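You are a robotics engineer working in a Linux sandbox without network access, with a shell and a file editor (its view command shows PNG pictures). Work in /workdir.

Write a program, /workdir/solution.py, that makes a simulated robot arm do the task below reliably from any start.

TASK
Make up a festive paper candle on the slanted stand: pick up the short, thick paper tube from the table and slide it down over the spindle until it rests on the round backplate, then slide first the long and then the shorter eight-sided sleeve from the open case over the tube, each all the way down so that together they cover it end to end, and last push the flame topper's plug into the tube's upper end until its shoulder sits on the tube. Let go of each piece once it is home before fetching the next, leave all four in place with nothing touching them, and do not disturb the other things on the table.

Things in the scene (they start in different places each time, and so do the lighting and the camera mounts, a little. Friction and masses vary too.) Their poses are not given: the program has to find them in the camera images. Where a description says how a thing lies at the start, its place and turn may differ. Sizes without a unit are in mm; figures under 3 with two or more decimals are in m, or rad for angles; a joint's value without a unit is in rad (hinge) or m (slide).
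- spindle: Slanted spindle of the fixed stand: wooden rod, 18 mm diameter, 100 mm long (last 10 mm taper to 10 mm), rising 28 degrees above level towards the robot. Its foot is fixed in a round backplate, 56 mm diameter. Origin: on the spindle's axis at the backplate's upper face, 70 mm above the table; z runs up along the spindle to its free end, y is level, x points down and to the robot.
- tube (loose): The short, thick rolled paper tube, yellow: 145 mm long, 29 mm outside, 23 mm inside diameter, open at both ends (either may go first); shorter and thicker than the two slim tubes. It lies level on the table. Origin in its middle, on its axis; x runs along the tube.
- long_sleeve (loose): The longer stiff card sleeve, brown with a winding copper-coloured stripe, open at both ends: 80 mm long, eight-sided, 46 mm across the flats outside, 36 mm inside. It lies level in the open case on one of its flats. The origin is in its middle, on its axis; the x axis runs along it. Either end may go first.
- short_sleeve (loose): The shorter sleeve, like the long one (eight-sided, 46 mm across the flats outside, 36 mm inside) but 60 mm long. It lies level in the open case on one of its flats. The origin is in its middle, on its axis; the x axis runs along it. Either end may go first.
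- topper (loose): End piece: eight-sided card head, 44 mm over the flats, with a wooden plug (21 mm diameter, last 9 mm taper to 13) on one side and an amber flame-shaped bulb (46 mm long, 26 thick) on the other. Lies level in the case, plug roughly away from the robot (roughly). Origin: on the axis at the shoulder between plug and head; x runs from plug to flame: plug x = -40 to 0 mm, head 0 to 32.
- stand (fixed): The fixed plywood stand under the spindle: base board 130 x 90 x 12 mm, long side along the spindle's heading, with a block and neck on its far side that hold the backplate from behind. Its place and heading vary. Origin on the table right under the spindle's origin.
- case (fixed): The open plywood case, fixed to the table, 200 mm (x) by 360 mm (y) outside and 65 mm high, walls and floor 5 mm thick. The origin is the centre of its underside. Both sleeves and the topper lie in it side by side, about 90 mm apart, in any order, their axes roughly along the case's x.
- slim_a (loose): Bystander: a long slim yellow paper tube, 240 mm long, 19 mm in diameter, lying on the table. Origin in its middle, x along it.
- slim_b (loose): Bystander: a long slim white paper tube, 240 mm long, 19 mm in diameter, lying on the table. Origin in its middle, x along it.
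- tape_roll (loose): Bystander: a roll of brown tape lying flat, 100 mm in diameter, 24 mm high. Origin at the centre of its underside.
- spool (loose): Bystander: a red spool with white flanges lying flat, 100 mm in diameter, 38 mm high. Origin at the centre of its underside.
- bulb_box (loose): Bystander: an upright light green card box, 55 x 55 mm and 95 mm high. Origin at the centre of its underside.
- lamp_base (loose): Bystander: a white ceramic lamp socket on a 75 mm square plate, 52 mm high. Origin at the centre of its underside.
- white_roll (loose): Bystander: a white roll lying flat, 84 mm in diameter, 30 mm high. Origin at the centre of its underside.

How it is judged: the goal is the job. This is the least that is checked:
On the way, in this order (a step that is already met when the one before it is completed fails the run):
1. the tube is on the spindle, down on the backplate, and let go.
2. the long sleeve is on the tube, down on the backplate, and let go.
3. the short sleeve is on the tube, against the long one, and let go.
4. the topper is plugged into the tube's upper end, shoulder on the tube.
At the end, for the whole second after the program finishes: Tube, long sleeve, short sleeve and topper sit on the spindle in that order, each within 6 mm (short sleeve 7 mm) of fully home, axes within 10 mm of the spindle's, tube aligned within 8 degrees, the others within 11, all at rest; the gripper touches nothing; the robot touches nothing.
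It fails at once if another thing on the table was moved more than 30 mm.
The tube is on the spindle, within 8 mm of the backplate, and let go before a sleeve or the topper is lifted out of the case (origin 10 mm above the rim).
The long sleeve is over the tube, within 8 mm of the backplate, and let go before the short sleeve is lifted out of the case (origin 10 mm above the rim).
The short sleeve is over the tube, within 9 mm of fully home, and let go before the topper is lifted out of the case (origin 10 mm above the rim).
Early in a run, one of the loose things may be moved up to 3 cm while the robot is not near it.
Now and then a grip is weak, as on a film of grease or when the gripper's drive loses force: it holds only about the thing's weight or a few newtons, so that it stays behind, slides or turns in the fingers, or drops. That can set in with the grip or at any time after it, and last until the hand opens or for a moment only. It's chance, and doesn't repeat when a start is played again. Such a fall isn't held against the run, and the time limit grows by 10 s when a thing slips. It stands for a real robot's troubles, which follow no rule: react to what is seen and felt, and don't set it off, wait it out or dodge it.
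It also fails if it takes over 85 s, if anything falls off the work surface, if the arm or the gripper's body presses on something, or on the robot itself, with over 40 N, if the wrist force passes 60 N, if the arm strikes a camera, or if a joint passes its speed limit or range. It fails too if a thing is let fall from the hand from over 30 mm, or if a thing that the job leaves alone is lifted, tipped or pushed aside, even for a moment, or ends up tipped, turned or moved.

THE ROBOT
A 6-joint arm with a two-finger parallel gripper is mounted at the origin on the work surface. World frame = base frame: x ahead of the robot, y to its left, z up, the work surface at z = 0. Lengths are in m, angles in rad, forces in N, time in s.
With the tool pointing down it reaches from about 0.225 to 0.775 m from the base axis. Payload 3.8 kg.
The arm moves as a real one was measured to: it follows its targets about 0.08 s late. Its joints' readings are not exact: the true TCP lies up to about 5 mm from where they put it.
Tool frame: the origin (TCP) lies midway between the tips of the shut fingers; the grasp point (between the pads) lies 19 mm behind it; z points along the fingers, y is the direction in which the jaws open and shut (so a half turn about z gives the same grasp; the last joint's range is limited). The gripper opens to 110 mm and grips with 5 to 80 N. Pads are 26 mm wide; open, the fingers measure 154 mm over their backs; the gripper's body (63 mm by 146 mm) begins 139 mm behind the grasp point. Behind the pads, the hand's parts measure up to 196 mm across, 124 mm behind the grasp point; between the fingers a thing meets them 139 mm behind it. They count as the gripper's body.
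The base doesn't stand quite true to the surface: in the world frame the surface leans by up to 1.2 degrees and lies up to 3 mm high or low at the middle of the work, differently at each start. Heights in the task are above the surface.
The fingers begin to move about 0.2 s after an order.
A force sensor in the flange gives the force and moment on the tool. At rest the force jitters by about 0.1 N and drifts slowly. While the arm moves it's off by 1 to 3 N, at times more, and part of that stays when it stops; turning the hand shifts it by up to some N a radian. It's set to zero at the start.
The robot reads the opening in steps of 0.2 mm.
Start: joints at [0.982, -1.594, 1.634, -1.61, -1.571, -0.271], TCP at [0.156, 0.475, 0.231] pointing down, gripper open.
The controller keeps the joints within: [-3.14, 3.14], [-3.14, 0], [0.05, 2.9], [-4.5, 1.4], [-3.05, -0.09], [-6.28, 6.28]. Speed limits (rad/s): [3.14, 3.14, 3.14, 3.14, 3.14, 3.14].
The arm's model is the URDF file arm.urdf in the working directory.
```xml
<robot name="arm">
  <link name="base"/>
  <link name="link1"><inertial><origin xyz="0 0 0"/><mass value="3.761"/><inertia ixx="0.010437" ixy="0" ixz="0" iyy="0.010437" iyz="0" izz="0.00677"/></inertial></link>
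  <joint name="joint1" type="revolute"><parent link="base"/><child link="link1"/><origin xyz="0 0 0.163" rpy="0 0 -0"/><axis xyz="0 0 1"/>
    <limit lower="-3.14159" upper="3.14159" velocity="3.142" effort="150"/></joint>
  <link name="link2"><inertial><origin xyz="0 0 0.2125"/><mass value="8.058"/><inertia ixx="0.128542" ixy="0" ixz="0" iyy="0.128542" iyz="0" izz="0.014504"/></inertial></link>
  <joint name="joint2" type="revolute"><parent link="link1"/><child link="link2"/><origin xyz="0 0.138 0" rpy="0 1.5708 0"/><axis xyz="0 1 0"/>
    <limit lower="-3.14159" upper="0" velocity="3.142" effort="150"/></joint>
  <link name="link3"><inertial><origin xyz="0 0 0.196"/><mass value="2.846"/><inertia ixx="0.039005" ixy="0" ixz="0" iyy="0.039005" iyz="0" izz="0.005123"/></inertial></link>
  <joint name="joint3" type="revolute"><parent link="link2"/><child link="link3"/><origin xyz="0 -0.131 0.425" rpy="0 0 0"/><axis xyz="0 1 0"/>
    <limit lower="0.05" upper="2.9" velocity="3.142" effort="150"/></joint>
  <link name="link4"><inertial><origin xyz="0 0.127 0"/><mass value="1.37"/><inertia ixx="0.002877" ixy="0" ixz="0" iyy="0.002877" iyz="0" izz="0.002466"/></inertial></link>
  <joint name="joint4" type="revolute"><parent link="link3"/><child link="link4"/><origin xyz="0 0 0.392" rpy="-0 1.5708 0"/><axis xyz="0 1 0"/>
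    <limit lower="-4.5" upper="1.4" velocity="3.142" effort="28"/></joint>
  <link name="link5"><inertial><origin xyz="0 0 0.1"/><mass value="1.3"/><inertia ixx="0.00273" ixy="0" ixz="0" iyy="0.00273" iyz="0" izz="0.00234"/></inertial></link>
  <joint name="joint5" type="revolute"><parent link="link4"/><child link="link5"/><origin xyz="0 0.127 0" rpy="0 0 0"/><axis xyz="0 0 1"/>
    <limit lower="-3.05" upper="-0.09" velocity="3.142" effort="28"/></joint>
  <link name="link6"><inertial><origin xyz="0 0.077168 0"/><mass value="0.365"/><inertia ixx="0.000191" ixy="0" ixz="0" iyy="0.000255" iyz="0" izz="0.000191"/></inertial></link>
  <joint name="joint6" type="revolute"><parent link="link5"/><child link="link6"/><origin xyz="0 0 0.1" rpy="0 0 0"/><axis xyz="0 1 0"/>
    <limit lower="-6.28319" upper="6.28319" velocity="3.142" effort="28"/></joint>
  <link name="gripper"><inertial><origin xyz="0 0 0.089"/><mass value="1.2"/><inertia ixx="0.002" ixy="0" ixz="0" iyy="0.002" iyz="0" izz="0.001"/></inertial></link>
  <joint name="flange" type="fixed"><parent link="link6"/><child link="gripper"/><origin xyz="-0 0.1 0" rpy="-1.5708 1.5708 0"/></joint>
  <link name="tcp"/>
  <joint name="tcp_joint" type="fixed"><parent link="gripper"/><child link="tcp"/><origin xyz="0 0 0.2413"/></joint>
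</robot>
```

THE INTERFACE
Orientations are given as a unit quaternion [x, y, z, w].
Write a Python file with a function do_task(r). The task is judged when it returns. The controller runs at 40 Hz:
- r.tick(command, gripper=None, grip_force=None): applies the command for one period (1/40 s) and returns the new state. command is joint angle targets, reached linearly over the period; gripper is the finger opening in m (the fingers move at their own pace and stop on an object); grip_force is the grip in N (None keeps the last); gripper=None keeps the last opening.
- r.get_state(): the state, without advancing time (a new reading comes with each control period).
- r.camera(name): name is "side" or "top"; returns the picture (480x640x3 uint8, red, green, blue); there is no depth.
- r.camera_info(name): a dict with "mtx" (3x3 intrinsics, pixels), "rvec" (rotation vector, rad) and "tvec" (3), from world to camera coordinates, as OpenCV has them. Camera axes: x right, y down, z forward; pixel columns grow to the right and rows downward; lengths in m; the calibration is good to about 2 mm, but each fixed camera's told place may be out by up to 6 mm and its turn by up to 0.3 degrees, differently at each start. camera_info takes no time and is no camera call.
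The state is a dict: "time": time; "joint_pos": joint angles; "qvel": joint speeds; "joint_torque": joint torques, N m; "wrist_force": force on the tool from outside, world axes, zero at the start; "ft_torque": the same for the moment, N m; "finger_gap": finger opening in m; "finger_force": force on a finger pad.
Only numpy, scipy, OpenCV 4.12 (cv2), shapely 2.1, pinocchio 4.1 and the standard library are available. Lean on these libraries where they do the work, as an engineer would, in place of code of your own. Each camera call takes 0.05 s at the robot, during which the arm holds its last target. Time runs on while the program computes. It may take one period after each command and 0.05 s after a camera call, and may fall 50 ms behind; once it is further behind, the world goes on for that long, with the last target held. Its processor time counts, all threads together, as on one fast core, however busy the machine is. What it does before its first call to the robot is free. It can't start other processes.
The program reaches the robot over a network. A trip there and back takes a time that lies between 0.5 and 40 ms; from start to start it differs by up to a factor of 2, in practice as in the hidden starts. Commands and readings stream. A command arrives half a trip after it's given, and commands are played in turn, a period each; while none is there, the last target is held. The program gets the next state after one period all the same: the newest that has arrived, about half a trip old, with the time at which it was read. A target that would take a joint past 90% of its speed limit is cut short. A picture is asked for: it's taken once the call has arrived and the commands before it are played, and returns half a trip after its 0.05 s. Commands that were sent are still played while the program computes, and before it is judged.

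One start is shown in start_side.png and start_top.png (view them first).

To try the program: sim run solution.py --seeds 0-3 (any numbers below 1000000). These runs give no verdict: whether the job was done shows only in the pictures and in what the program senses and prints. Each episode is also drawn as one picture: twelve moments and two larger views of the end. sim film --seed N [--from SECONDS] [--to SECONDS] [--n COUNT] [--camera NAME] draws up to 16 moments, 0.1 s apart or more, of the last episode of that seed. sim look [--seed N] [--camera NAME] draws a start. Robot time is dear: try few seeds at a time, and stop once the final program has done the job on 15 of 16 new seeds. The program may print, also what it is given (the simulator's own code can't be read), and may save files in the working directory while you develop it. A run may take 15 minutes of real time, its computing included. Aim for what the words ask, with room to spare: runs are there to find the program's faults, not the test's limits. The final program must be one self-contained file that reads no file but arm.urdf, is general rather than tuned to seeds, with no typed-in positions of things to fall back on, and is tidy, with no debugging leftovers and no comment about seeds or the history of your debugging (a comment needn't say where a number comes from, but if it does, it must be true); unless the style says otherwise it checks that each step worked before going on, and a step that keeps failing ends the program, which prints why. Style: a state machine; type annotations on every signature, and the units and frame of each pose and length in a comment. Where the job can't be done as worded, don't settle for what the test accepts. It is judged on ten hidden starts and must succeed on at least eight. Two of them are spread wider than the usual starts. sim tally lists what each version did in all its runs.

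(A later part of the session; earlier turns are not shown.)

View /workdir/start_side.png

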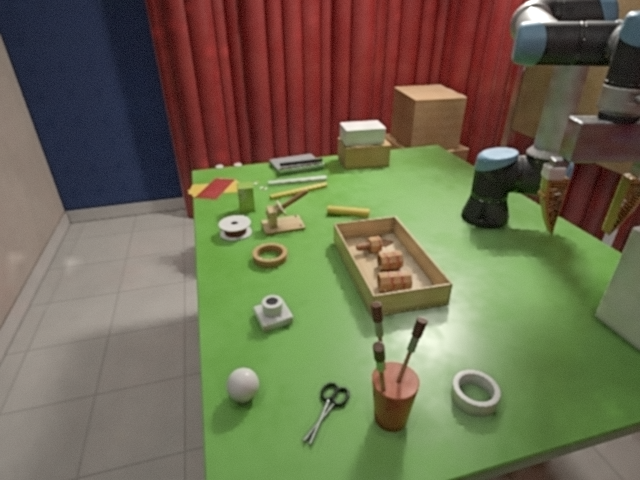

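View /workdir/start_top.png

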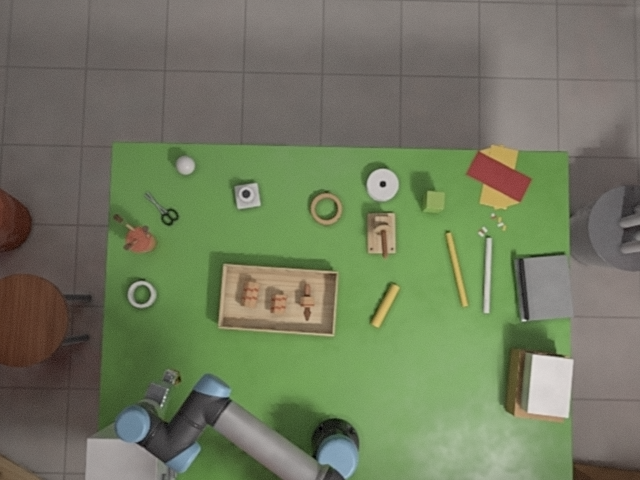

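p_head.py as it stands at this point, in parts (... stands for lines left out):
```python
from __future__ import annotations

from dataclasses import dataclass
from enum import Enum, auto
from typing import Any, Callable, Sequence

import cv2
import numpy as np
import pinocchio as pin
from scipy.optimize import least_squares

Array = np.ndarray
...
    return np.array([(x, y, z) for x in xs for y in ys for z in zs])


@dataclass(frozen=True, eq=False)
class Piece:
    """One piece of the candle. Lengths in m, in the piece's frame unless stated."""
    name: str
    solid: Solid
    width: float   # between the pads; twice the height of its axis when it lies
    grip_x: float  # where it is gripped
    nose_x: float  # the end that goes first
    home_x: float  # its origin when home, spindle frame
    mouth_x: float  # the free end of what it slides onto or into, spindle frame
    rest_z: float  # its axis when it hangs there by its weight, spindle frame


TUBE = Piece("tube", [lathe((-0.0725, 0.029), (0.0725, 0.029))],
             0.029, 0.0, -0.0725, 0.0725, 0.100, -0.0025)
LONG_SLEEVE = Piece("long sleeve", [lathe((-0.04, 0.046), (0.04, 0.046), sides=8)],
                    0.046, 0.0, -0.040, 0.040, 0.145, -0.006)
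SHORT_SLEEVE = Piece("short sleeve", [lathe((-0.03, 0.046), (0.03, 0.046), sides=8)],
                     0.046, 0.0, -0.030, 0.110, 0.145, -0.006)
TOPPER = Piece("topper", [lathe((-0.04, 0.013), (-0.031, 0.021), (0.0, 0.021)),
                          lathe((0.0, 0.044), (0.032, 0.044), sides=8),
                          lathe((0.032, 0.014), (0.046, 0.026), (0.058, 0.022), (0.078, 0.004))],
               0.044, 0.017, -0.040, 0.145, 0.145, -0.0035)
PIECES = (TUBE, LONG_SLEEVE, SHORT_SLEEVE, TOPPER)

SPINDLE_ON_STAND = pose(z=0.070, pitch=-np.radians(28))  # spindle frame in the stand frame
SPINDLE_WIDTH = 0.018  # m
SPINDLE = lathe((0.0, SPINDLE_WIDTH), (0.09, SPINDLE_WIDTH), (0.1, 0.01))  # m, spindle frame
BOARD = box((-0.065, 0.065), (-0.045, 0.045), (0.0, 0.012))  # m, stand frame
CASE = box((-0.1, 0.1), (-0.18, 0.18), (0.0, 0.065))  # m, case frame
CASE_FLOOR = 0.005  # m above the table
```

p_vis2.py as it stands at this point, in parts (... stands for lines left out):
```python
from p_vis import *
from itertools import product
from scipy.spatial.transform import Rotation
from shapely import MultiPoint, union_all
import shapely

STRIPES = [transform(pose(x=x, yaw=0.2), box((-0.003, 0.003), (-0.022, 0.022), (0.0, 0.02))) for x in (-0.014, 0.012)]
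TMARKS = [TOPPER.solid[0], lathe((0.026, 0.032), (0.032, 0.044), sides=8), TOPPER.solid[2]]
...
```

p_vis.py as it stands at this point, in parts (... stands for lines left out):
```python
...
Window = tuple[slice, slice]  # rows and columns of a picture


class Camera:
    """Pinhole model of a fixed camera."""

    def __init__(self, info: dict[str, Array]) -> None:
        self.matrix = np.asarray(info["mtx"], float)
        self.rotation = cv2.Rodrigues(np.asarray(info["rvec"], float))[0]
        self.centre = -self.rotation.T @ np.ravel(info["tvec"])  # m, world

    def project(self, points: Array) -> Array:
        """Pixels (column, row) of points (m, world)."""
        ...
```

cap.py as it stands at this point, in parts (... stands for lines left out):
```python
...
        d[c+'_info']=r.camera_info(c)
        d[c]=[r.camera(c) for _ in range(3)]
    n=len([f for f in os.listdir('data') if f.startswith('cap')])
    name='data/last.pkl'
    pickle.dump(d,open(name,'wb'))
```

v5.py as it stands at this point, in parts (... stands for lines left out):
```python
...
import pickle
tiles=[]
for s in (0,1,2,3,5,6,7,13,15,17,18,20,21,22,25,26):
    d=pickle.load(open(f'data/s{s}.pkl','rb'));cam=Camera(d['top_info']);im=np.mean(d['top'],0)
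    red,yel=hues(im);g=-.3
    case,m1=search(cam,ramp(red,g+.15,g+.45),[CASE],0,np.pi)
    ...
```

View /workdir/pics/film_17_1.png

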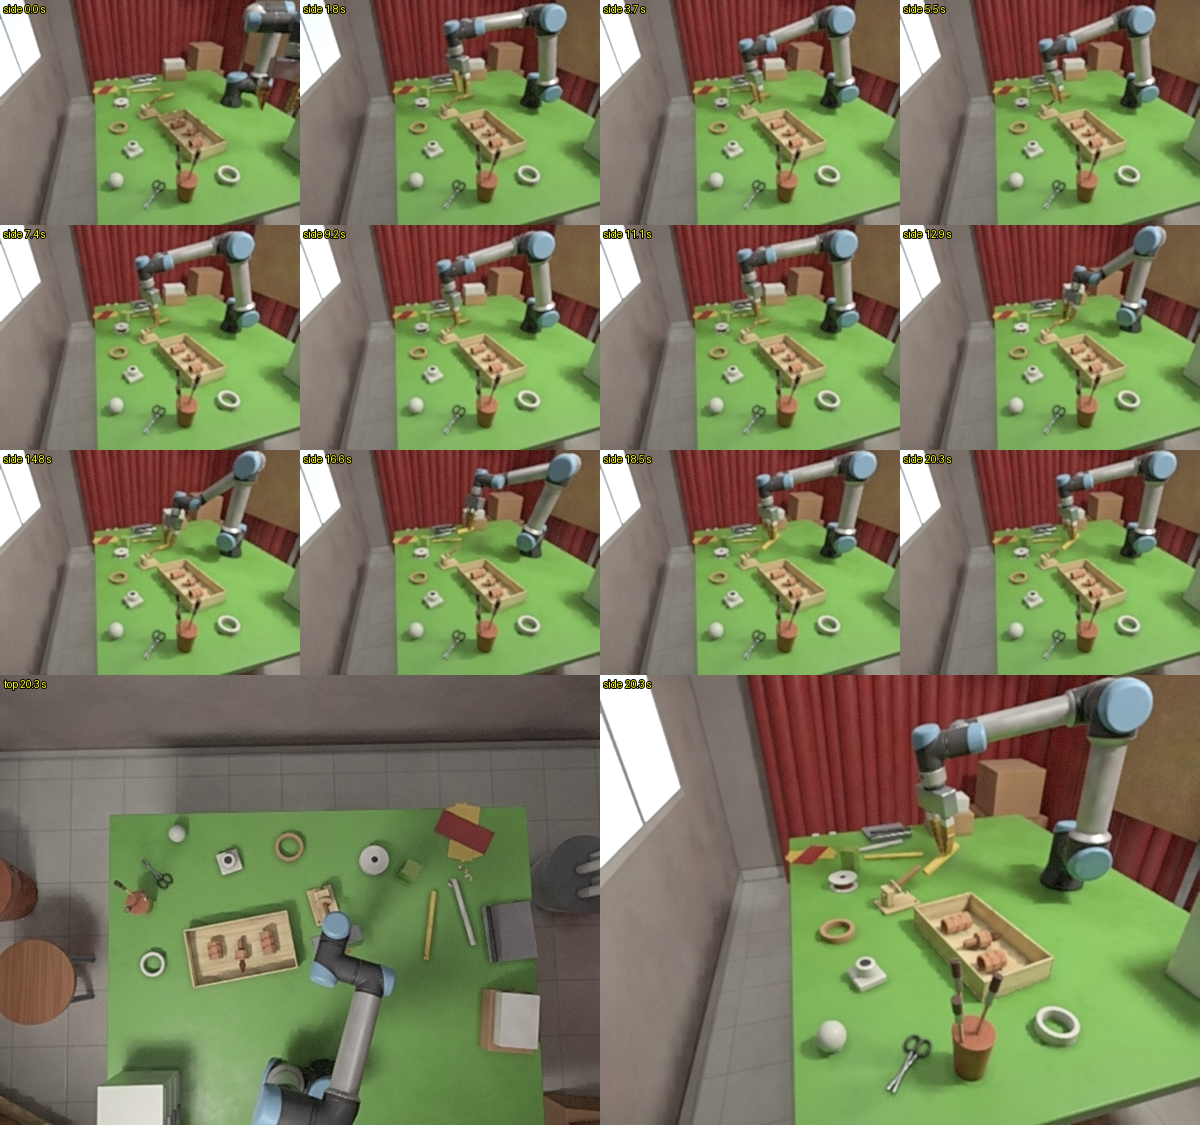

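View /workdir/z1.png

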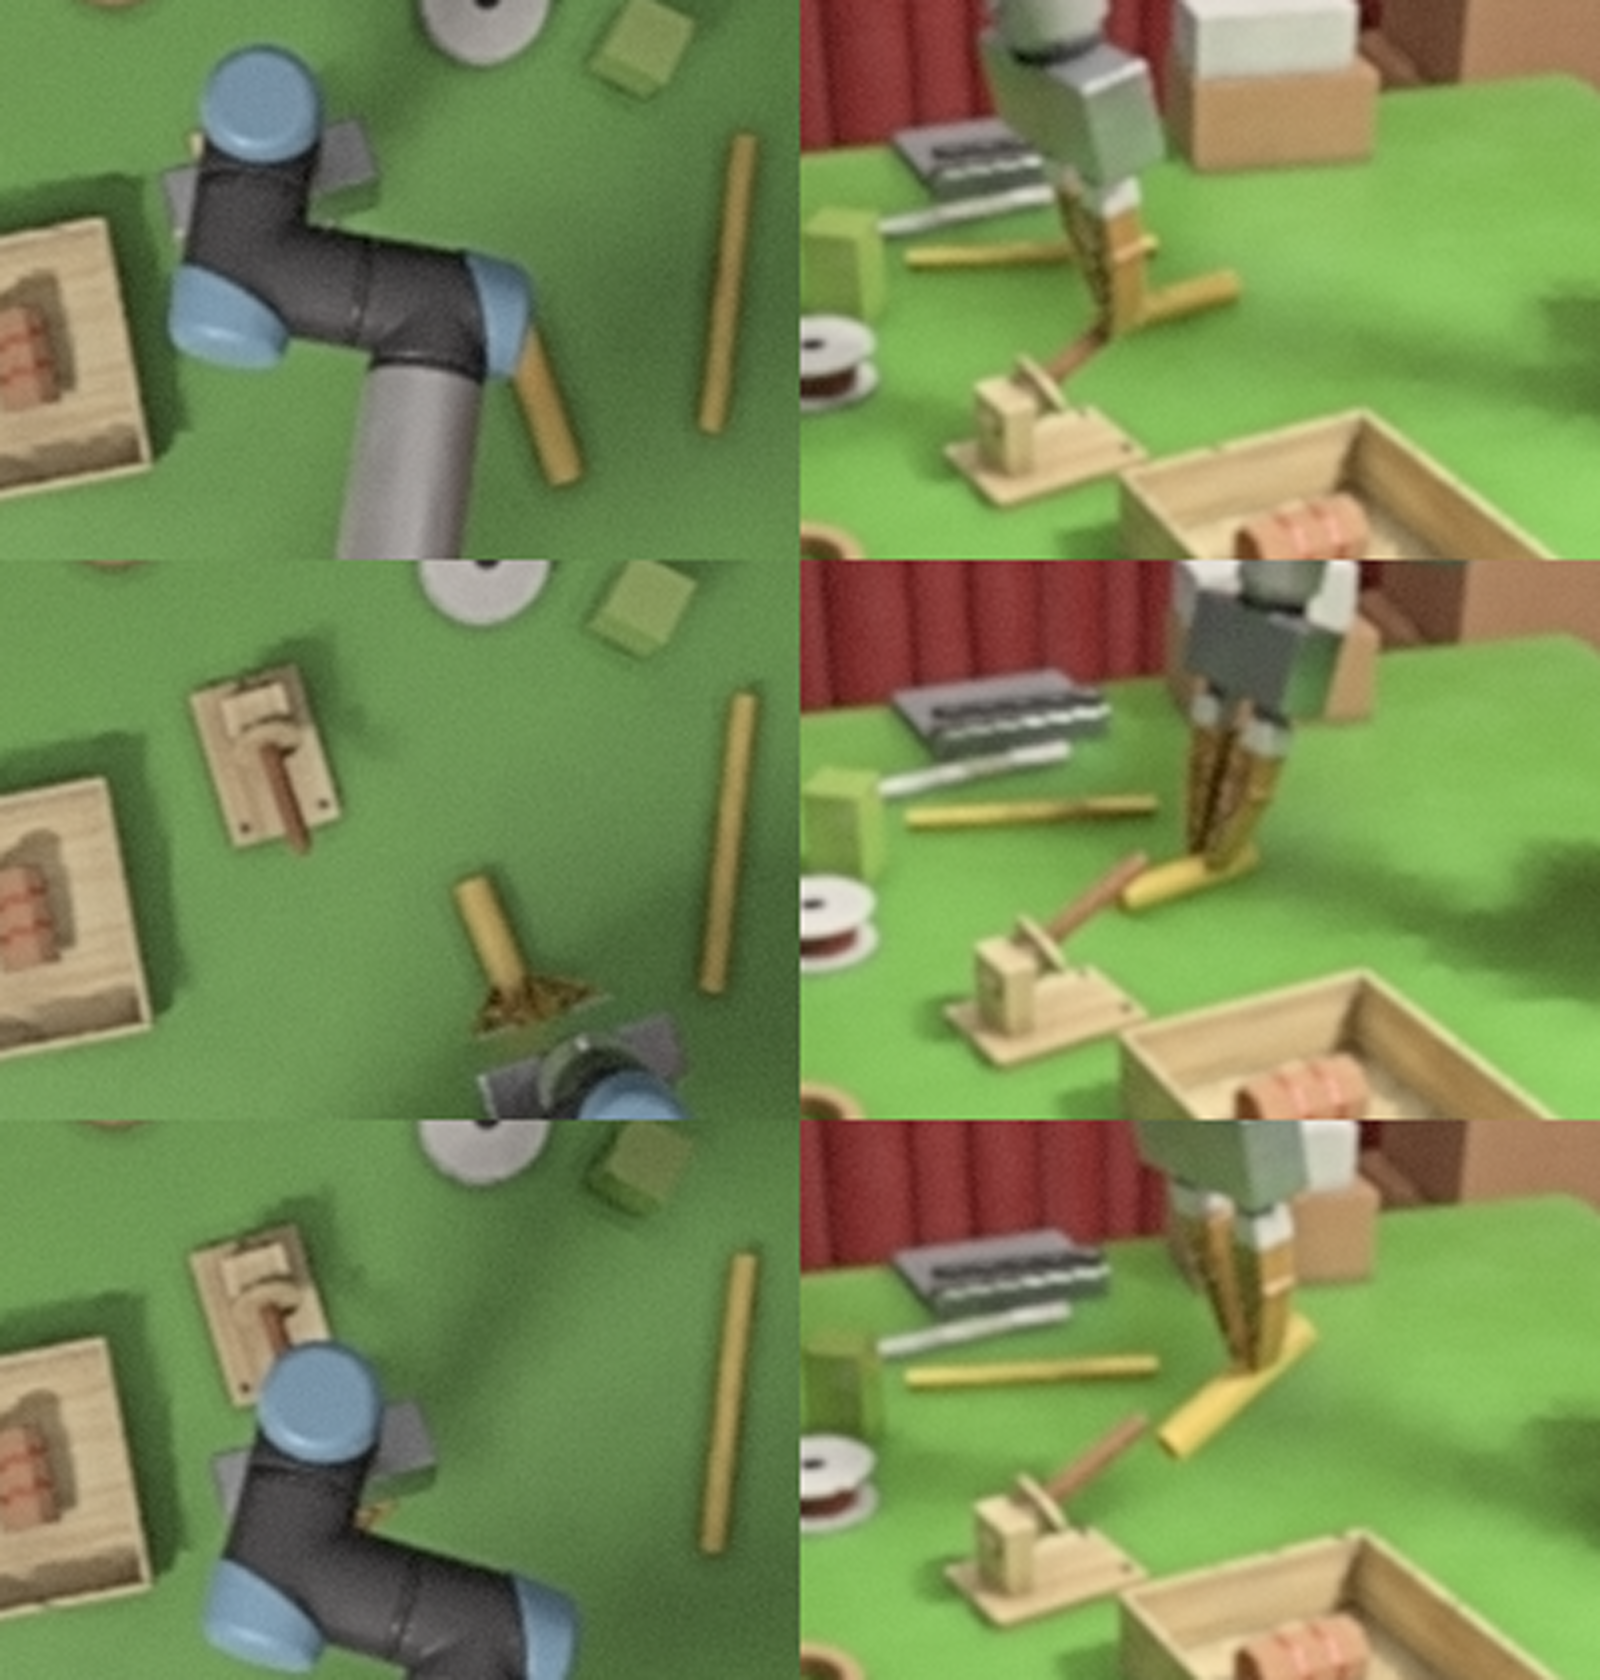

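```bash
cd /workdir; mkdir -p old; mv p_*.py t?.py v?.py e1.py pl.py old/; python3 - <<'E'
head=open('old/p_head.py').read()
head=head[:head.index('@dataclass(frozen')]
vis=open('old/p_vis.py').read()
cam=vis[vis.index('# ------'):vis.index('def hues')]
doc='''"""Make up a paper candle on a slanted spindle: tube, long sleeve, short sleeve, topper.

The cameras are too coarse and too loosely calibrated for the fits, so they only find things.
The fingers then measure the spindle by touch, which also ties both cameras to the arm, and
touch the surface under each piece, which fixes how it sits in the hand. `Job` is the state
machine.

Units are m, rad, s and N. Frames:
  world    the robot's base, as its joint readings have it.
  stand    on the table under the spindle's foot; x level towards the robot, z up.
  spindle  on the spindle's axis at the backplate; x up along the spindle, y level.
  piece    the task's origin for that piece; x along its axis, z up when it lies.
  hand     at the TCP; y along the jaws' travel, x along a held piece's axis, z up from it.
"""
'''
head=head.replace("from typing import Any, Callable, Sequence","from itertools import product\nfrom typing import Any, Callable, Sequence").replace("from dataclasses import dataclass","from collections import Counter\nfrom dataclasses import dataclass, replace").replace("from scipy.optimize import least_squares","import shapely\nfrom scipy.spatial.transform import Rotation")
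things='''@dataclass(frozen=True, eq=False)
class Piece:
    """One piece of the candle."""
    name: str
    solid: Solid    # m, piece frame
    marks: Solid    # its reddest parts, which stand out from plywood; m, piece frame
    width: float    # between the pads, and twice the height of its axis when it lies; m
    grip_x: float   # where it is gripped; m, piece frame
    nose_x: float   # the end that goes first; m, piece frame
    mouth_x: float  # the free end of what it slides onto or into; m, spindle frame
    stays_x: float  # with its origin below this it stays on when let go; m, spindle frame
    home_x: float   # its origin when home; m, spindle frame
    slide_z: float  # its axis while it is slid on; m, spindle frame
    rest_z: float   # its axis once it hangs by its weight; m, spindle frame

    @property
    def period(self) -> float:
        """The turn (rad) about its z after which it is the same."""
        return 2 * np.pi if self is TOPPER else np.pi


# Parts of the pieces; m, piece frame.
STRIPES = [transform(pose(x=x, yaw=0.16), box((-0.003, 0.003), (-0.022, 0.022), (0.0, 0.02)))
           for x in (-0.013, 0.013)]
PLUG = lathe((-0.04, 0.013), (-0.031, 0.021), (0.0, 0.021))
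HEAD = lathe((0.0, 0.044), (0.032, 0.044), sides=8)
HEAD_BAND = lathe((0.026, 0.044), (0.032, 0.044), sides=8)
FLAME = lathe((0.032, 0.014), (0.046, 0.026), (0.058, 0.022), (0.078, 0.004))

TUBE = Piece("tube", [lathe((-0.0725, 0.029), (0.0725, 0.029))], [],
             width=0.029, grip_x=0.0, nose_x=-0.0725, mouth_x=0.100, stays_x=0.086,
             home_x=0.0725, slide_z=-0.0005, rest_z=-0.0025)
LONG_SLEEVE = Piece("long sleeve", [lathe((-0.04, 0.046), (0.04, 0.046), sides=8)], STRIPES,
                    width=0.046, grip_x=0.0, nose_x=-0.040, mouth_x=0.145, stays_x=0.100,
                    home_x=0.040, slide_z=-0.0028, rest_z=-0.006)
SHORT_SLEEVE = Piece("short sleeve", [lathe((-0.03, 0.046), (0.03, 0.046), sides=8)], STRIPES,
                     width=0.046, grip_x=0.0, nose_x=-0.030, mouth_x=0.145, stays_x=0.132,
                     home_x=0.110, slide_z=-0.0028, rest_z=-0.006)
TOPPER = Piece("topper", [PLUG, HEAD, FLAME], [PLUG, HEAD_BAND, FLAME],
               width=0.044, grip_x=0.017, nose_x=-0.040, mouth_x=0.145, stays_x=0.158,
               home_x=0.145, slide_z=-0.0025, rest_z=-0.0035)
PIECES = (TUBE, LONG_SLEEVE, SHORT_SLEEVE, TOPPER)

SPINDLE_ON_STAND = pose(z=0.070, pitch=-np.radians(28))  # spindle frame in the stand frame
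SPINDLE_WIDTH = 0.018  # m
SPINDLE = lathe((0.0, SPINDLE_WIDTH), (0.09, SPINDLE_WIDTH), (0.1, 0.01))  # m, spindle frame
BACKPLATE = lathe((-0.006, 0.056), (0.0, 0.056))  # m, spindle frame
BOARD = box((-0.063, 0.067), (-0.045, 0.045), (0.0, 0.012))  # m, stand frame
STAND = [BOARD, transform(SPINDLE_ON_STAND, SPINDLE), transform(SPINDLE_ON_STAND, BACKPLATE)]
CASE = box((-0.1, 0.1), (-0.18, 0.18), (0.0, 0.065))  # m, case frame
CASE_FLOOR = 0.005  # m above the table
WORK_AREA = box((0.1, 0.92), (-0.6, 0.7), (0.0, 0.0))  # where things are looked for; m, world


'''
cam=cam.replace('''class Camera:
    """Pinhole model of a fixed camera."""

    def __init__(self, info: dict[str, Array]) -> None:
        self.matrix = np.asarray(info["mtx"], float)
        self.rotation = cv2.Rodrigues(np.asarray(info["rvec"], float))[0]
        self.centre = -self.rotation.T @ np.ravel(info["tvec"])  # m, world
''','''@dataclass(frozen=True)
class Camera:
    """Pinhole model of a fixed camera."""
    name: str
    matrix: Array    # intrinsics, pixels
    rotation: Array  # world axes to camera axes
    centre: Array    # m, world

    @staticmethod
    def of(robot: Any, name: str) -> Camera:
        """The camera as the robot describes it."""
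        info = robot.camera_info(name)
        rotation = cv2.Rodrigues(np.asarray(info["rvec"], float))[0]
        return Camera(name, np.asarray(info["mtx"]), rotation, -rotation.T @ np.ravel(info["tvec"]))

    def corrected(self, seen: Pose, true: Pose) -> Camera:
        """This camera, moved so that what it saw at `seen` lies at `true` (both world)."""
        return replace(self, centre=self.centre + true.translation - seen.translation)
''')
open('a.py','w').write(doc+head+things+cam)
E
cat > b.py <<'E'
class View:
    """A picture with its camera, reduced to hues (which shadows hardly change) and edges."""

    def __init__(self, camera: Camera, picture: Array) -> None:
        self.camera = camera
        logs = np.log(cv2.GaussianBlur(picture.astype(np.float32), (0, 0), 0.5) + 4)
        self.red = logs[..., 0] - logs[..., 1]
        self.yellow = logs[..., 1] - logs[..., 2]
        tones = cv2.merge([logs[..., 1], 2 * self.red])
        self.slopes = cv2.merge([cv2.Sobel(tones, -1, *order, scale=1 / 8)
                                 for order in ((1, 0), (0, 1))])

    def cover(self, solid: Solid, frame: Pose) -> Array:
        """1 on the pixels that a solid at `frame` (world) covers."""
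        window = self.camera.window(solid, frame, 4)
        cover = np.zeros_like(self.red)
        cover[window] = self.camera.outline(solid, frame, window)
        return cover

    def not_table(self) -> Array:
        """1 on the pixels that are not the table's green."""
        green = np.quantile(self.red[self.camera.window([WORK_AREA], pose(), 0)], 0.3)
        return ramp(self.red - green, 0.1, 0.36)

    def above_plywood(self, hue: Array, case: Pose) -> Array:
        """How far `hue` exceeds that of the case, which stands at `case` (world)."""
        return hue - np.median(hue[self.cover([CASE], case) > 0.9])

    def rim(self, solid: Solid, frame: Pose, hidden: Solid) -> Array:
        """Ends (2 x n x 3, m, own frame) of pixel-long bits of a solid's visible outline.

        The solid is at `frame` (world); `hidden` (m, world) is what may be in front of it.
        """
        bits, covered = [], []
        for part in solid:
            pixels = self.camera.project(transform(frame, part)).astype(np.float32)
            order = cv2.convexHull(pixels, returnPoints=False).ravel()
            order = np.append(order, order[0])
            run = np.append(0, np.cumsum(np.linalg.norm(np.diff(pixels[order], axis=0), axis=1)))
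            cuts = np.linspace(0, run[-1], int(run[-1]) + 2)
            points = np.stack([np.interp(cuts, run, column) for column in part[order].T], 1)
            bits.append(np.stack([points[:-1], points[1:]]))
            covered.append(shapely.Polygon(pixels[order]).buffer(-0.5))
        covered += [shapely.MultiPoint(self.camera.project(part)).convex_hull.buffer(1.0)
                    for part in hidden]
        rim = np.concatenate(bits, 1)
        middles = self.camera.project(transform(frame, rim.mean(0)))
        return rim[:, ~shapely.contains_xy(shapely.union_all(covered), *middles.T)]

    def edge_scores(self, rim: Array, rotations: Array, places: Array) -> Array:
        """How well (up to 1) edges follow `rim`, for each rotation and place (m, world)."""
        if not rim.size:
            return np.zeros(len(places))
        start, end = self.camera.project(
            rim[:, None] @ rotations.transpose(0, 2, 1) + places[:, None]).astype(np.float32)
        along = end - start
        along /= np.linalg.norm(along, axis=2, keepdims=True) + 1e-6
        slopes = cv2.remap(self.slopes, (start + end) / 2, None, cv2.INTER_LINEAR)
        du, dv, tu, tv = slopes[..., :2], slopes[..., 2:], along[..., :1], along[..., 1:]
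        across = np.linalg.norm(du * tv - dv * tu, axis=2)
        lengthwise = np.linalg.norm(du * tu + dv * tv, axis=2)
        return ((across - lengthwise) / (np.hypot(across, lengthwise) + 0.04)).mean(1)

    def trace(self, solid: Solid, guess: Pose, hidden: Solid = (),
              **spans: float) -> tuple[Pose, float]:
        """Fit a solid's outline to the edges; gives its pose (world) and edge score.

        `spans` says how far (m or rad, own frame) it may lie from `guess` (world) in
        x, y, z, pitch and yaw; `hidden` (m, world) is what may be in front of it.
        """
        steps = {"x": 0.002, "y": 0.002, "z": 0.002, "pitch": 0.05, "yaw": 0.05}
        frame, score = guess, 0.0
        for scale in (1.0, 0.35, 0.12):
            axes = []
            for name, step in steps.items():
                count = np.ceil(spans.get(name, 0) / step) if scale == 1 else 2 * (name in spans)
                axes.append(np.arange(-count, count + 1) * step * scale)
            grid = np.array(list(product(*axes)))
            rotations = frame.rotation @ Rotation.from_euler("yz", grid[:, 3:]).as_matrix()
            places = transform(frame, grid[:, :3])
            scores = self.edge_scores(self.rim(solid, frame, hidden), rotations, places)
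            best = scores.argmax()
            frame, score = Pose(rotations[best], places[best]), float(scores[best])
        return frame, score

    def spot(self, evidence: Array, area: Window, solid: Solid, height: float, period: float,
             count: int = 1) -> list[tuple[Pose, float]]:
        """Rough poses (world) and strengths (about 1) of a level solid seen from above.

        `evidence` is high on pixels of its colour, `height` is its origin's world z (m),
        and `period` (rad) the turn after which it looks the same.
        """
        corner = np.array([area[1].start, area[0].start])
        middle = self.camera.point_at((corner + (area[1].stop, area[0].stop)) / 2, height)
        yaws = np.arange(0, period, np.radians(7.5))
        maps = []
        for yaw in yaws:
            frame = pose(*middle, yaw=yaw)
            window = self.camera.window(solid, frame, 8)
            shape = cv2.GaussianBlur(self.camera.outline(solid, frame, window), (0, 0), 1)
            kernel = shape - cv2.GaussianBlur(shape, (0, 0), 4)
            anchor = np.round(self.camera.project(middle) - (window[1].start, window[0].start))
            maps.append(cv2.filter2D(evidence[area], -1, kernel / (kernel * shape).sum(),
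                                     anchor=(int(anchor[0]), int(anchor[1])),
                                     borderType=cv2.BORDER_REPLICATE))
        strengths, turns = np.max(maps, 0), np.argmax(maps, 0)
        found = []
        for _ in range(count):
            _, strength, _, peak = cv2.minMaxLoc(strengths)
            place = self.camera.point_at(corner + peak, height)
            found.append((pose(*place, yaw=yaws[turns[peak[::-1]]]), strength))
            cv2.circle(strengths, peak, 12, 0, -1)
        return found


def towards_robot(frame: Pose) -> Pose:
    """`frame` (world), turned half round if its x axis points away from the robot's base."""
    away = frame.rotation[:2, 0] @ frame.translation[:2] > 0
    return frame * pose(yaw=np.pi) if away else frame


def find_fixtures(top: View) -> tuple[Pose, Pose]:
    """Poses (world) of the case and the stand."""
    area, things = top.camera.window([WORK_AREA], pose(), 0), top.not_table()
    case, _ = top.spot(things, area, [CASE], 0.0, np.pi)[0]
    case, case_score = top.trace([CASE], case, x=0.008, y=0.008, yaw=0.1)
    things *= (1 - top.cover([CASE], case)) * ramp(top.above_plywood(top.yellow, case), -0.17, -0.08)
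    stand, stand_score = max(
        (top.trace(STAND, towards_robot(guess), x=0.008, y=0.006, yaw=0.1)
         for guess, _ in top.spot(things, area, [BOARD], 0.0, np.pi, 3)), key=lambda fit: fit[1])
    print("fixtures", case_score, stand_score)
    if min(case_score, stand_score) < 0.3:
        raise StepFailed("the case or the stand is not to be seen")
    return case, stand


def find_in_case(top: View, side: View, case: Pose,
                 pieces: Sequence[Piece]) -> dict[Piece, Pose]:
    """Poses (world) of those of `pieces` that lie in the case, which is at `case` (world)."""
    area = top.camera.window([CASE], case, 5)
    copper = ramp(top.above_plywood(top.red - 0.45 * top.yellow, case), 0.0, 0.2)
    copper *= top.cover([CASE], case)
    height = case.translation[2] + CASE_FLOOR + LONG_SLEEVE.width / 2

    def fit(piece: Piece, guess: Pose) -> tuple[Pose, float]:
        frame, score = top.trace(piece.solid, guess, x=0.008, y=0.004, yaw=0.15)
        return frame, score + side.trace(piece.solid, frame, x=0.004, z=0.004)[1]

    found = {}
    sleeves = [piece for piece in pieces if piece.marks is STRIPES]
    spots = top.spot(copper, area, STRIPES, height, np.pi, len(sleeves))
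    print("stripes", [s for _, s in spots])
    fits = [{piece: fit(piece, guess) for piece in sleeves}
            for guess, strength in spots if strength > 0.5]
    print([[round(v[1],2) for v in f.values()] for f in fits])
    names = max(permutations(sleeves, len(fits)),
                key=lambda order: sum(each[piece][1] for each, piece in zip(fits, order)))
    for each, piece in zip(fits, names):
        found[piece] = each[piece][0]
        copper *= 1 - cv2.dilate(top.cover(piece.solid, found[piece]), np.ones((5, 5)))
    guess, strength = top.spot(copper, area, TOPPER.marks, height, TOPPER.period)[0]
    frame, score = max((fit(TOPPER, way) for way in (guess, guess * pose(x=0.036, yaw=np.pi))),
                       key=lambda result: result[1])
    print("topper", strength, score)
    if strength > 0.2 and score > 0.5:
        found[TOPPER] = frame
    return found


def find_on_table(top: View, piece: Piece, evidence: Array, height: float) -> Pose | None:
    """Pose (world) of a piece on the pixels `evidence`; the table is at world z `height` (m)."""
    area = top.camera.window([WORK_AREA], pose(), 0)
    spots = top.spot(evidence, area, piece.solid, height + piece.width / 2, piece.period, 3)
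    fits = [(*top.trace(piece.solid, guess, x=0.008, y=0.004, yaw=0.1), strength)
            for guess, strength in spots]
    print("table", [(round(f[1],2), round(f[2],2)) for f in fits])
    frame, score, strength = max(fits, key=lambda fit: fit[1] + fit[2])
    return frame if score > 0.3 and strength > 0.5 else None


# ---------------------------------------------------------------- arm

PERIOD = 1 / 40  # s
JAW_DELAY = 0.225  # s from an order until the fingers are seen to move
LEAN = np.radians(14)  # the fingers lean this far at the pick, and as far the other way at the spindle
TOOL_IN_HAND = pose(pitch=LEAN) * pose(roll=np.pi)  # the URDF's tcp frame in the hand frame
PAD_HALF_WIDTH = 0.013  # m
HEEL = TOOL_IN_HAND * np.array([PAD_HALF_WIDTH, 0, 0])  # the fingertips' low corner; m, hand frame
TOE = -HEEL  # their leading corner; m, hand frame
TRAVEL_HEIGHT = 0.195  # the hand and its load clear the candle and the other things; m, world z
TOUCH_SPEED = 0.018  # m/s
JOINT_SPEED = 2.2  # most that is asked of a joint; rad/s
LIGHT_GRIP, FIRM_GRIP = 5.0, 30.0  # N


def ease(progress: Array) -> Array:
    """Minimum-jerk step from 0 to 1."""
    s = np.clip(progress, 0, 1)
    return s ** 3 * (10 - 15 * s + 6 * s * s)


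def move_time(distance: float, angle: float = 0.0) -> float:
    """Time (s) allowed for a smooth move over `distance` (m) and `angle` (rad)."""
    return max(0.15, 1.7 * np.sqrt(abs(distance)), 0.9 * np.sqrt(angle))


def fingers(gap: float) -> Solid:
    """The two wedge-shaped fingers (m, hand frame), `gap` (m) apart."""
    return [transform(TOOL_IN_HAND, np.array(
        [(x, side * (gap / 2 + y), z) for x in (-PAD_HALF_WIDTH, PAD_HALF_WIDTH)
         for y, z in ((0, 0), (0.004, 0), (0, -0.14), (0.043, -0.14))])) for side in (-1, 1)]


class Arm:
    """Moves and senses the hand. All poses are the hand frame in the world."""

    def __init__(self, robot: Any) -> None:
        self.model = pin.buildModelFromUrdf("arm.urdf")
        self.data = self.model.createData()
        self.tcp = self.model.getFrameId("tcp")
        self.robot = robot
        self.state = robot.get_state()
        self.joints = np.array(self.state["joint_pos"])  # the last command; rad
        self.target = self.forward(self.joints)
        self.opening = self.gap  # ordered; m
        self.grip = LIGHT_GRIP  # ordered; N

    @property
    def hand(self) -> Pose:
        """Where the joints' readings put the hand."""
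        return self.forward(np.asarray(self.state["joint_pos"]))

    @property
    def gap(self) -> float:
        """The fingers' opening (m)."""
        return self.state["finger_gap"]

    @property
    def force(self) -> Array:
        """The force on the tool (N, world axes), the sensor's drift included."""
        return np.array(self.state["wrist_force"])

    def forward(self, joints: Array) -> Pose:
        """The hand's pose for these joint angles (rad)."""
        pin.framesForwardKinematics(self.model, self.data, joints)
        return self.data.oMf[self.tcp] * TOOL_IN_HAND.inverse()

    def inverse(self, hand: Pose, joints: Array) -> Array:
        """The joint angles (rad) near `joints` that put the hand at `hand`."""
        for _ in range(30):
            error = pin.log6((self.forward(joints) * TOOL_IN_HAND).actInv(hand * TOOL_IN_HAND)).vector
            if np.linalg.norm(error) < 1e-6:
                return joints
            jacobian = pin.computeFrameJacobian(self.model, self.data, joints, self.tcp, pin.LOCAL)
            change = np.linalg.solve(jacobian.T @ jacobian + 1e-6 * np.eye(6), jacobian.T @ error)
            joints = np.clip(joints + change, self.model.lowerPositionLimit + 0.03,
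                             self.model.upperPositionLimit - 0.03)
        raise StepFailed(f"the arm cannot reach {hand.translation.round(3)}")

    def step(self, hand: Pose) -> None:
        """Head for `hand` for one control period, or more if a joint would be too fast."""
        joints = self.inverse(hand, self.joints)
        ticks = int(np.abs(joints - self.joints).max() / (JOINT_SPEED * PERIOD)) + 1
        for command in np.linspace(self.joints, joints, ticks + 1)[1:]:
            self.state = self.robot.tick(command, self.opening, self.grip)
        self.joints, self.target = joints, hand

    def wait(self, duration: float) -> Array:
        """Hold still for `duration` (s); gives the force at its end (N, world axes)."""
        forces = []
        for _ in range(round(duration / PERIOD)):
            self.step(self.target)
            forces.append(self.force)
        return np.mean(forces[-3:], 0)

    def move(self, goal: Pose, height: float = -np.inf) -> None:
        """Move smoothly to `goal`: straight, or up to world z `height` (m), over and down."""
        start = self.target
        turn = pin.log3(start.rotation.T @ goal.rotation)
        up, down = (max(0.0, height - end.translation[2]) for end in (start, goal))
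        over = goal.translation - start.translation + (0, 0, down - up)
        up_time, down_time = move_time(up), move_time(down)
        over_time = move_time(np.linalg.norm(over), np.linalg.norm(turn))
        over_from = max(0.0, 0.7 * up_time - 0.1 * over_time) if up else 0.0
        down_from = max(0.0, over_from + 0.9 * over_time - 0.3 * down_time) if down else 0.0
        total = max(up_time, over_from + over_time, down_from + down_time)
        for time in np.arange(PERIOD, total + PERIOD, PERIOD):
            share = ease((time - over_from) / over_time)
            rise = up * ease(time / up_time) - down * ease((time - down_from) / down_time)
            self.step(Pose(start.rotation @ pin.exp3(share * turn),
                           start.translation + share * over + (0, 0, rise)))

    def rise(self, height: float = TRAVEL_HEIGHT) -> None:
        """Go straight up to world z `height` (m)."""
        self.move(shifted(self.target, (0, 0, max(0.0, height - self.target.translation[2]))))

    def jaws(self, opening: float, grip: float) -> None:
        """Order an opening (m) and a grip (N), and wait until the fingers stop."""
        self.opening, self.grip = opening, grip
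        self.wait(JAW_DELAY)
        gaps = [self.gap]
        while len(gaps) < 4 or (abs(gaps[-1] - gaps[-3]) > 0.0005 and len(gaps) < 40):
            self.step(self.target)
            gaps.append(self.gap)

    def touch(self, direction: Sequence[float], reach: float,
              speed: float = TOUCH_SPEED) -> Pose | None:
        """Move the empty hand up to `reach` (m) along `direction` (hand frame) at `speed` (m/s).

        Gives the pose at which the fingers first met something, and returns there; else None.
        """
        start, way = self.target, self.target.rotation @ np.array(direction, float)
        rest = self.force
        depths, loads = [], []  # m along the way, N on the pads
        for distance in np.arange(speed * PERIOD, reach, speed * PERIOD):
            self.step(shifted(start, way * distance))
            depths.append((self.hand.translation - start.translation) @ way)
            loads.append(self.state["finger_force"])
            if loads[-1] > 0.1 or (rest - self.force) @ way > 7.0:
                print("touch", round(depths[-1]*1e3,2), loads[-1], round((rest - self.force) @ way,1))
                contact = self.hand
                self.step(shifted(start, way * depths[-1]))
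                return contact
        return None


# ---------------------------------------------------------------- the job

FINGER_ROOM = 0.009  # between an open finger and the piece; m
TIP_LIFT = 0.002  # of the fingertips off the surface while gripping; m
STAND_OFF = 0.012  # of a piece's nose from the mouth before it is slid on; m
SEAT_FORCE = 7.0  # N


class State(Enum):
    """The steps of the job; `Job` has a method of the same name for each but the last."""
    SURVEY = auto()
    PROBE = auto()
    LOCATE = auto()
    PICK = auto()
    CARRY = auto()
    INSPECT = auto()
    INSERT = auto()
    RELEASE = auto()
    VERIFY = auto()
    DONE = auto()


class Job:
    def __init__(self, robot: Any) -> None:
        self.arm = Arm(robot)
        self.robot = robot
        self.top = Camera.of(robot, "top")
        self.side = Camera.of(robot, "side")
        self.todo = list(PIECES)
        self.lying = {}
        self.table_points = []

    @property
    def piece(self) -> Piece:
        return self.todo[0]

    def run(self) -> None:
        state, tries = State.SURVEY, Counter()
        while state is not State.DONE:
            print(f"{self.arm.state['time']:5.1f} s  {state.name} {self.piece.name}")
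            tries[state, self.piece] += 1
            if tries[state, self.piece] > 2:
                raise StepFailed("again")
            state = getattr(self, state.name.lower())()

    def look(self, camera: Camera) -> View:
        return View(camera, np.mean([self.robot.camera(camera.name) for _ in range(2)], 0, np.float32))

    def on_table(self, frame: Pose, height: float = 0.0) -> Pose:
        points = np.array(self.table_points)
        middle = points.mean(0)
        spread = points - middle
        slope = np.linalg.solve(spread[:, :2].T @ spread[:, :2] + 0.03 ** 2 * np.eye(2),
                                spread[:, :2].T @ spread[:, 2])
        z = middle[2] + slope @ (frame.translation - middle)[:2] + height
        place = self.top.point_at(self.top.project(frame.translation), z)
        return pose(*place, roll=slope[1], pitch=-slope[0]) * pose(yaw=heading(frame))

    def tube(self, top):
        evidence = top.not_table() * ramp(top.above_plywood(top.yellow, self.case), 0.08, 0.2)
        return find_on_table(top, TUBE, evidence, 0.0)

    def survey(self) -> State:
        self.first_top, self.first_side = self.look(self.top), self.look(self.side)
        self.case, stand = find_fixtures(self.first_top)
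        self.spindle = stand * SPINDLE_ON_STAND
        self.lying[TUBE] = self.tube(self.first_top)
        return State.PROBE

    def pinch(self) -> Array:
        arm = self.arm
        arm.jaws(0.0, LIGHT_GRIP)
        for _ in range(5):
            pushed = arm.target.actInv(arm.hand).translation[1]
            slack = max(0.0, arm.gap - SPINDLE_WIDTH - 0.0005) / 2
            print("pinch", round(pushed*1e3,2), arm.gap)
            if slack < 0.0005 and abs(pushed) < 0.0003:
                return arm.hand.translation.copy()
            arm.move(arm.target * pose(y=pushed + np.sign(pushed) * slack))
            arm.wait(0.15)
        raise StepFailed("pinch")

    def feel(self, direction, reach, corner) -> Array:
        contact = self.arm.touch(direction, reach)
        if contact is None:
            raise StepFailed("no touch")
        return contact * corner

    def probe(self) -> State:
        arm, seen = self.arm, self.spindle
        arm.opening = 0.07
        arm.move(seen * pose(x=0.034, z=-0.017), TRAVEL_HEIGHT)
        low = seen.actInv(self.pinch())
        arm.opening = 0.026
        arm.wait(JAW_DELAY - 0.05)
        arm.move(seen * pose(0.072, low[1], -0.017))
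        high = seen.actInv(self.pinch())
        arm.opening = 0.026
        arm.wait(JAW_DELAY - 0.05)
        frame = seen * pose(*low[:2], yaw=np.arctan2(*(high - low)[1::-1])) * pose(x=-low[0])
        arm.move(frame * pose(x=0.06, z=0.03))
        arm.jaws(0.002, FIRM_GRIP)
        high = frame.actInv(self.feel((0, 0, -1), 0.04, HEEL))
        arm.move(arm.target * pose(z=0.003))
        arm.move(arm.target * pose(x=-0.03))
        low = frame.actInv(self.feel((0, 0, -1), 0.01, HEEL))
        frame = frame * pose(x=low[0], z=low[2] - SPINDLE_WIDTH / 2,
                             pitch=-np.arctan2(high[2] - low[2], high[0] - low[0]))
        arm.move(arm.target * pose(z=0.003))
        foot = frame.actInv(self.feel((-1, 0, 0), 0.04, TOE))
        self.spindle = frame * pose(x=foot[0])
        arm.move(arm.target * pose(x=0.004))
        d = seen.actInv(self.spindle); print("spindle", (d.translation*1e3).round(1), np.degrees(pin.rpy.matrixToRpy(d.rotation)).round(2))
        stand = self.spindle * SPINDLE_ON_STAND.inverse()
        self.table_points = [stand.translation.copy(), stand * np.array([0.05, 0, 0])]
        self.top = self.top.corrected(seen, self.spindle)
        self.case = shifted(self.case, self.spindle.translation - seen.translation)
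        f, s = self.first_side.trace(STAND, stand, x=0.024, z=0.024)
        self.side_at_stand = self.side.corrected(f, stand)
        print("side", (f.translation-stand.translation).round(4), s, stand.translation)
        f, s = self.first_side.trace([CASE], self.case, x=0.024, z=0.024)
        self.side_case, s = self.first_side.trace([CASE], f, x=0.004, y=0.01, z=0.006)
        print("side", (self.side_case.translation-self.case.translation).round(4), s)
        return State.LOCATE

    def locate(self) -> State:
        arm, piece = self.arm, self.piece
        near = self.lying.get(piece, self.case).translation[:2]
        radius = np.linalg.norm(near)
        arm.opening = piece.width + 2 * FINGER_ROOM
        arm.move(pose(*near / radius * max(0.35, radius - 0.15), TRAVEL_HEIGHT, yaw=np.pi), TRAVEL_HEIGHT)
        top = self.look(self.top)
        if piece is TUBE:
            self.lying[TUBE] = self.tube(top)
        else:
            self.case = self.on_table(self.case)
            side = self.look(self.side.corrected(self.side_case, self.case))
            self.lying = find_in_case(top, side, self.case, self.todo)
        if self.lying.get(piece) is None:
            raise StepFailed("not found")
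        return State.PICK

    def pick(self) -> State:
        arm, piece = self.arm, self.piece
        floor = 0.0 if piece is TUBE else CASE_FLOOR
        lying = self.on_table(self.lying[piece], floor + piece.width / 2)
        if piece is not TOPPER:
            lying = towards_robot(lying)
        depth = piece.width / 2 - TIP_LIFT + HEEL[2]
        grasp = pose(x=piece.grip_x - depth * np.tan(LEAN), z=-depth)
        arm.move(lying * grasp * pose(z=0.008), TRAVEL_HEIGHT - 0.04)
        contact = arm.touch((0, 0, -1), 0.025)
        if contact is None:
            raise StepFailed("no table")
        self.table_points.append(contact * HEEL - (0, 0, floor))
        arm.step(arm.target * pose(z=TIP_LIFT))
        arm.jaws(0.0, FIRM_GRIP)
        print("gap", arm.gap, arm.state["finger_force"])
        self.held = grasp.inverse()
        return State.CARRY

    def hand_at(self, x, y=0.0, z=0.0):
        return self.spindle * pose(x, y, self.piece.slide_z + z) * self.held.inverse()

    def carry(self) -> State:
        arm, piece = self.arm, self.piece
        arm.move(self.hand_at(piece.mouth_x - piece.nose_x + STAND_OFF), TRAVEL_HEIGHT)
        print("gap", arm.gap, arm.state["finger_force"])
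        if arm.gap < piece.width - 0.004:
            return State.LOCATE
        return State.INSPECT

    def inspect(self) -> State:
        arm, piece = self.arm, self.piece
        arm.wait(0.1)
        side = self.look(self.side_at_stand)
        hand = arm.target
        f, s = side.trace(piece.solid, hand * self.held, [transform(hand, p) for p in fingers(arm.gap)], x=0.01, z=0.01, pitch=0.2)
        d = (hand*self.held).actInv(f); print("held", (d.translation*1e3).round(1), np.degrees(pin.rpy.matrixToRpy(d.rotation)).round(1), round(s,2))
        return State.INSERT

    def insert(self) -> State:
        arm, piece = self.arm, self.piece
        rest = arm.wait(0.075)
        x = self.spindle.actInv(arm.target * self.held).translation[0]
        aside, speed, peak = np.zeros(2), 0.0, np.zeros(3)
        entry = piece.mouth_x - piece.nose_x
        while x > piece.home_x - 0.009:
            force = self.spindle.rotation.T @ (arm.force - rest)
            if force[0] > SEAT_FORCE or arm.gap < piece.width - 0.004:
                break
            if x > piece.home_x + .003: peak = np.maximum(peak, abs(force))
            slow = entry - 0.008 < x < entry + 0.006 or x < piece.home_x + 0.01
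            speed += np.clip((0.022 if slow else 0.08) - speed, -0.012, 0.008)
            x -= speed * PERIOD
            aside += 0.0007 * PERIOD * (force[1:] - np.clip(force[1:], -1.5, 1.5))
            arm.step(self.hand_at(x, *aside))
        f = self.spindle.rotation.T @ (arm.wait(.15) - rest)
        print("insert", ((self.spindle.actInv(arm.hand * self.held).translation - (piece.home_x,0,0))*1e3).round(1), (aside*1e3).round(1), peak.round(1), f.round(1))
        reached = self.spindle.actInv(arm.hand * self.held).translation[0]
        arm.step(self.hand_at(reached, *aside))
        if reached > piece.stays_x:
            raise StepFailed("blocked")
        return State.RELEASE

    def release(self) -> State:
        self.arm.jaws(self.piece.width + 2 * FINGER_ROOM, FIRM_GRIP)
        self.arm.rise(0.215)
        return State.VERIFY

    def verify(self) -> State:
        piece = self.piece
        side = self.look(self.side_at_stand)
        home = self.spindle * pose(x=piece.home_x, z=piece.rest_z)
        f, s = side.trace(piece.solid[-2:], home, x=0.01, z=0.006, pitch=0.1)
        d = home.actInv(f); print("seated", (d.translation*1e3).round(1), np.degrees(pin.rpy.matrixToRpy(d.rotation)).round(1), round(s,2))
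        self.todo.pop(0)
        return State.LOCATE if self.todo else State.DONE


def do_task(r: Any) -> None:
    try:
        Job(r).run()
    except StepFailed as reason:
        print(f"Stopped: {reason}")
E
cat a.py b.py | sed 's/from itertools import product/from itertools import permutations, product/' > solution.py
cat > dev.py <<'E'
import sys,pickle,os; sys.path.insert(0,'/workdir')
import numpy as np, solution as S
class Rec:
    def __init__(s,r): s.r=r;s.log=[];s.pics=[];s.job=None
    def get_state(s): return s.r.get_state()
    def camera_info(s,n): return s.r.camera_info(n)
    def tick(s,q,g=None,f=None):
        st=s.r.tick(q,g,f);s.log.append((np.array(q),g,f,st));return st
    def camera(s,n):
        im=s.r.camera(n);j=s.job
        s.pics.append(dict(name=n,im=im,t=j.arm.state['time'],by=sys._getframe(2).f_code.co_name,piece=j.piece.name,hand=j.arm.target.copy(),gap=j.arm.gap,held=getattr(j,'held',None)));return im
def do_task(r):
    rec=Rec(r);rec.job=j=S.Job(rec)
    try: j.run()
    except S.StepFailed as e: print('Stopped:',e)
    finally:
        pickle.dump(dict(log=rec.log,pics=rec.pics,info={n:r.camera_info(n) for n in('top','side')},job={k:v for k,v in vars(j).items() if isinstance(v,(S.Pose,S.Camera))}),open('data/last.pkl','wb'))
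E
cat > run.sh <<'E'
#!/bin/bash
for s in "$@"; do sim run ${P:-dev.py} --seeds $s | grep -v '^1 run'; mv data/last.pkl data/r$s.pkl; done
E
chmod +x run.sh
cat > t3.py <<'E'
from solution import *
import pickle,time
class R:
    def __init__(s,d):s.d=d
    def camera_info(s,n):return s.d[n+'_info']
for s in (0,1,3,6,7,13,15,21,25):
    d=pickle.load(open(f'data/s{s}.pkl','rb'));t=time.process_time()
    T,Sd=[View(Camera.of(R(d),n),np.mean(d[n][:2],0)) for n in('top','side')]
    case,st=find_fixtures(T);t1=time.process_time()
    find_on_table(T,TUBE,T.not_table()*ramp(T.above_plywood(T.yellow,case),.08,.2),0);t2=time.process_time()
    f,sc=Sd.trace(STAND,st,x=.03,z=.03);g,_=Sd.trace([CASE],case,x=.03,z=.03);g,sg=Sd.trace([CASE],g,x=.004,y=.01,z=.006);t3=time.process_time()
    Sd.camera=Sd.camera.corrected(g,case)
    find_in_case(T,Sd,case,PIECES[1:])
    print('==',s,(f.translation-st.translation).round(3),round(sc,2),(g.translation-case.translation).round(3),round(sg,2),np.diff([t,t1,t2,t3,time.process_time()]).round(2))
E
OMP_NUM_THREADS=1 python3 t3.py
```

```text
fixtures 0.7766998410224915 0.6628547310829163
table [(0.74, 1.06), (0.59, 0.91), (0.58, 0.89)]
stripes [1.1345409154891968, 0.9875472784042358]
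[[0.46, 0.72], [0.69, 0.61]]
topper 0.5457743406295776 0.867987722158432
== 0 [-0.007  0.002 -0.001] 0.54 [-0.005 -0.006  0.005] 0.64 [0.58 0.23 0.31 0.24]
fixtures 0.7061962485313416 0.6587758660316467
table [(0.72, 1.06), (0.58, 0.92), (0.6, 0.91)]
stripes [1.2065799236297607, 0.9745628237724304]
[[0.79, 0.99], [1.16, 1.07]]
topper 0.7310178279876709 1.0312749445438385
== 1 [0.012 0.003 0.01 ] 0.46 [ 0.007 -0.002  0.01 ] 0.61 [0.54 0.23 0.24 0.23]
fixtures 0.7967222332954407 0.6739532351493835
table [(0.73, 1.08), (0.6, 0.92), (0.62, 0.92)]
stripes [1.1690254211425781, 1.1634536981582642]
[[0.69, 0.74], [0.53, 0.65]]
topper 0.5857183337211609 0.9687429368495941
== 3 [-0.01  -0.    -0.006] 0.49 [ 0.001  0.006 -0.002] 0.66 [0.6  0.31 0.35 0.29]
fixtures 0.6953421235084534 0.6352478265762329
table [(0.7, 1.01), (0.57, 0.82), (0.57, 0.82)]
stripes [0.9819934368133545, 0.9548627734184265]
[[0.87, 0.85], [0.58, 0.94]]
topper 0.5628947019577026 0.9888201057910919
== 6 [-0.004  0.    -0.   ] 0.42 [-0.005 -0.005 -0.01 ] 0.65 [0.7  0.31 0.29 0.3 ]
fixtures 0.7959588766098022 0.6767345666885376
table [(0.76, 1.08), (0.61, 0.91), (0.53, 0.89)]
stripes [0.9212617874145508, 0.9111998081207275]
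[[0.93, 0.82], [0.53, 0.81]]
topper 0.6082360148429871 0.9832253456115723
== 7 [-0.006  0.001 -0.004] 0.51 [-0.004  0.002  0.007] 0.64 [0.74 0.33 0.37 0.31]
fixtures 0.7536614537239075 0.6742106080055237
table [(0.73, 1.04), (0.6, 0.88), (0.59, 0.87)]
stripes [0.9472651481628418, 0.9188404083251953]
[[0.51, 0.8], [0.92, 0.85]]
topper 0.32435041666030884 0.8665162920951843
== 13 [-0.012  0.002  0.014] 0.43 [-0.011 -0.008  0.014] 0.6 [0.71 0.3  0.29 0.29]
fixtures 0.763315737247467 0.6204202771186829
table [(0.7, 1.03), (0.58, 0.85), (0.59, 0.83)]
stripes [0.9882135987281799, 0.8851838111877441]
[[0.73, 1.02], [1.0, 0.84]]
topper 0.3464421331882477 0.93497234582901
== 15 [-0.002  0.    -0.004] 0.44 [-0.001 -0.009 -0.004] 0.67 [0.7  0.3  0.25 0.3 ]
fixtures 0.7792419195175171 0.6374848484992981
table [(0.74, 1.04), (0.61, 0.9), (0.6, 0.88)]
stripes [1.0919352769851685, 0.9822443127632141]
[[0.67, 1.02], [0.95, 0.76]]
topper 0.45274507999420166 0.9180243909358978
== 21 [-0.019  0.005  0.001] 0.28 [-0.013 -0.007 -0.001] 0.64 [0.48 0.18 0.17 0.16]
fixtures 0.7707087397575378 0.6216452121734619
table [(0.72, 1.05), (0.58, 0.83), (0.6, 0.83)]
stripes [0.9926135540008545, 0.913135826587677]
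[[0.5, 0.77], [0.77, 0.65]]
topper 0.35014045238494873 0.8833935558795929
== 25 [ 0. -0. -0.] 0.49 [0.007 0.008 0.002] 0.69 [0.4  0.18 0.19 0.17]
```

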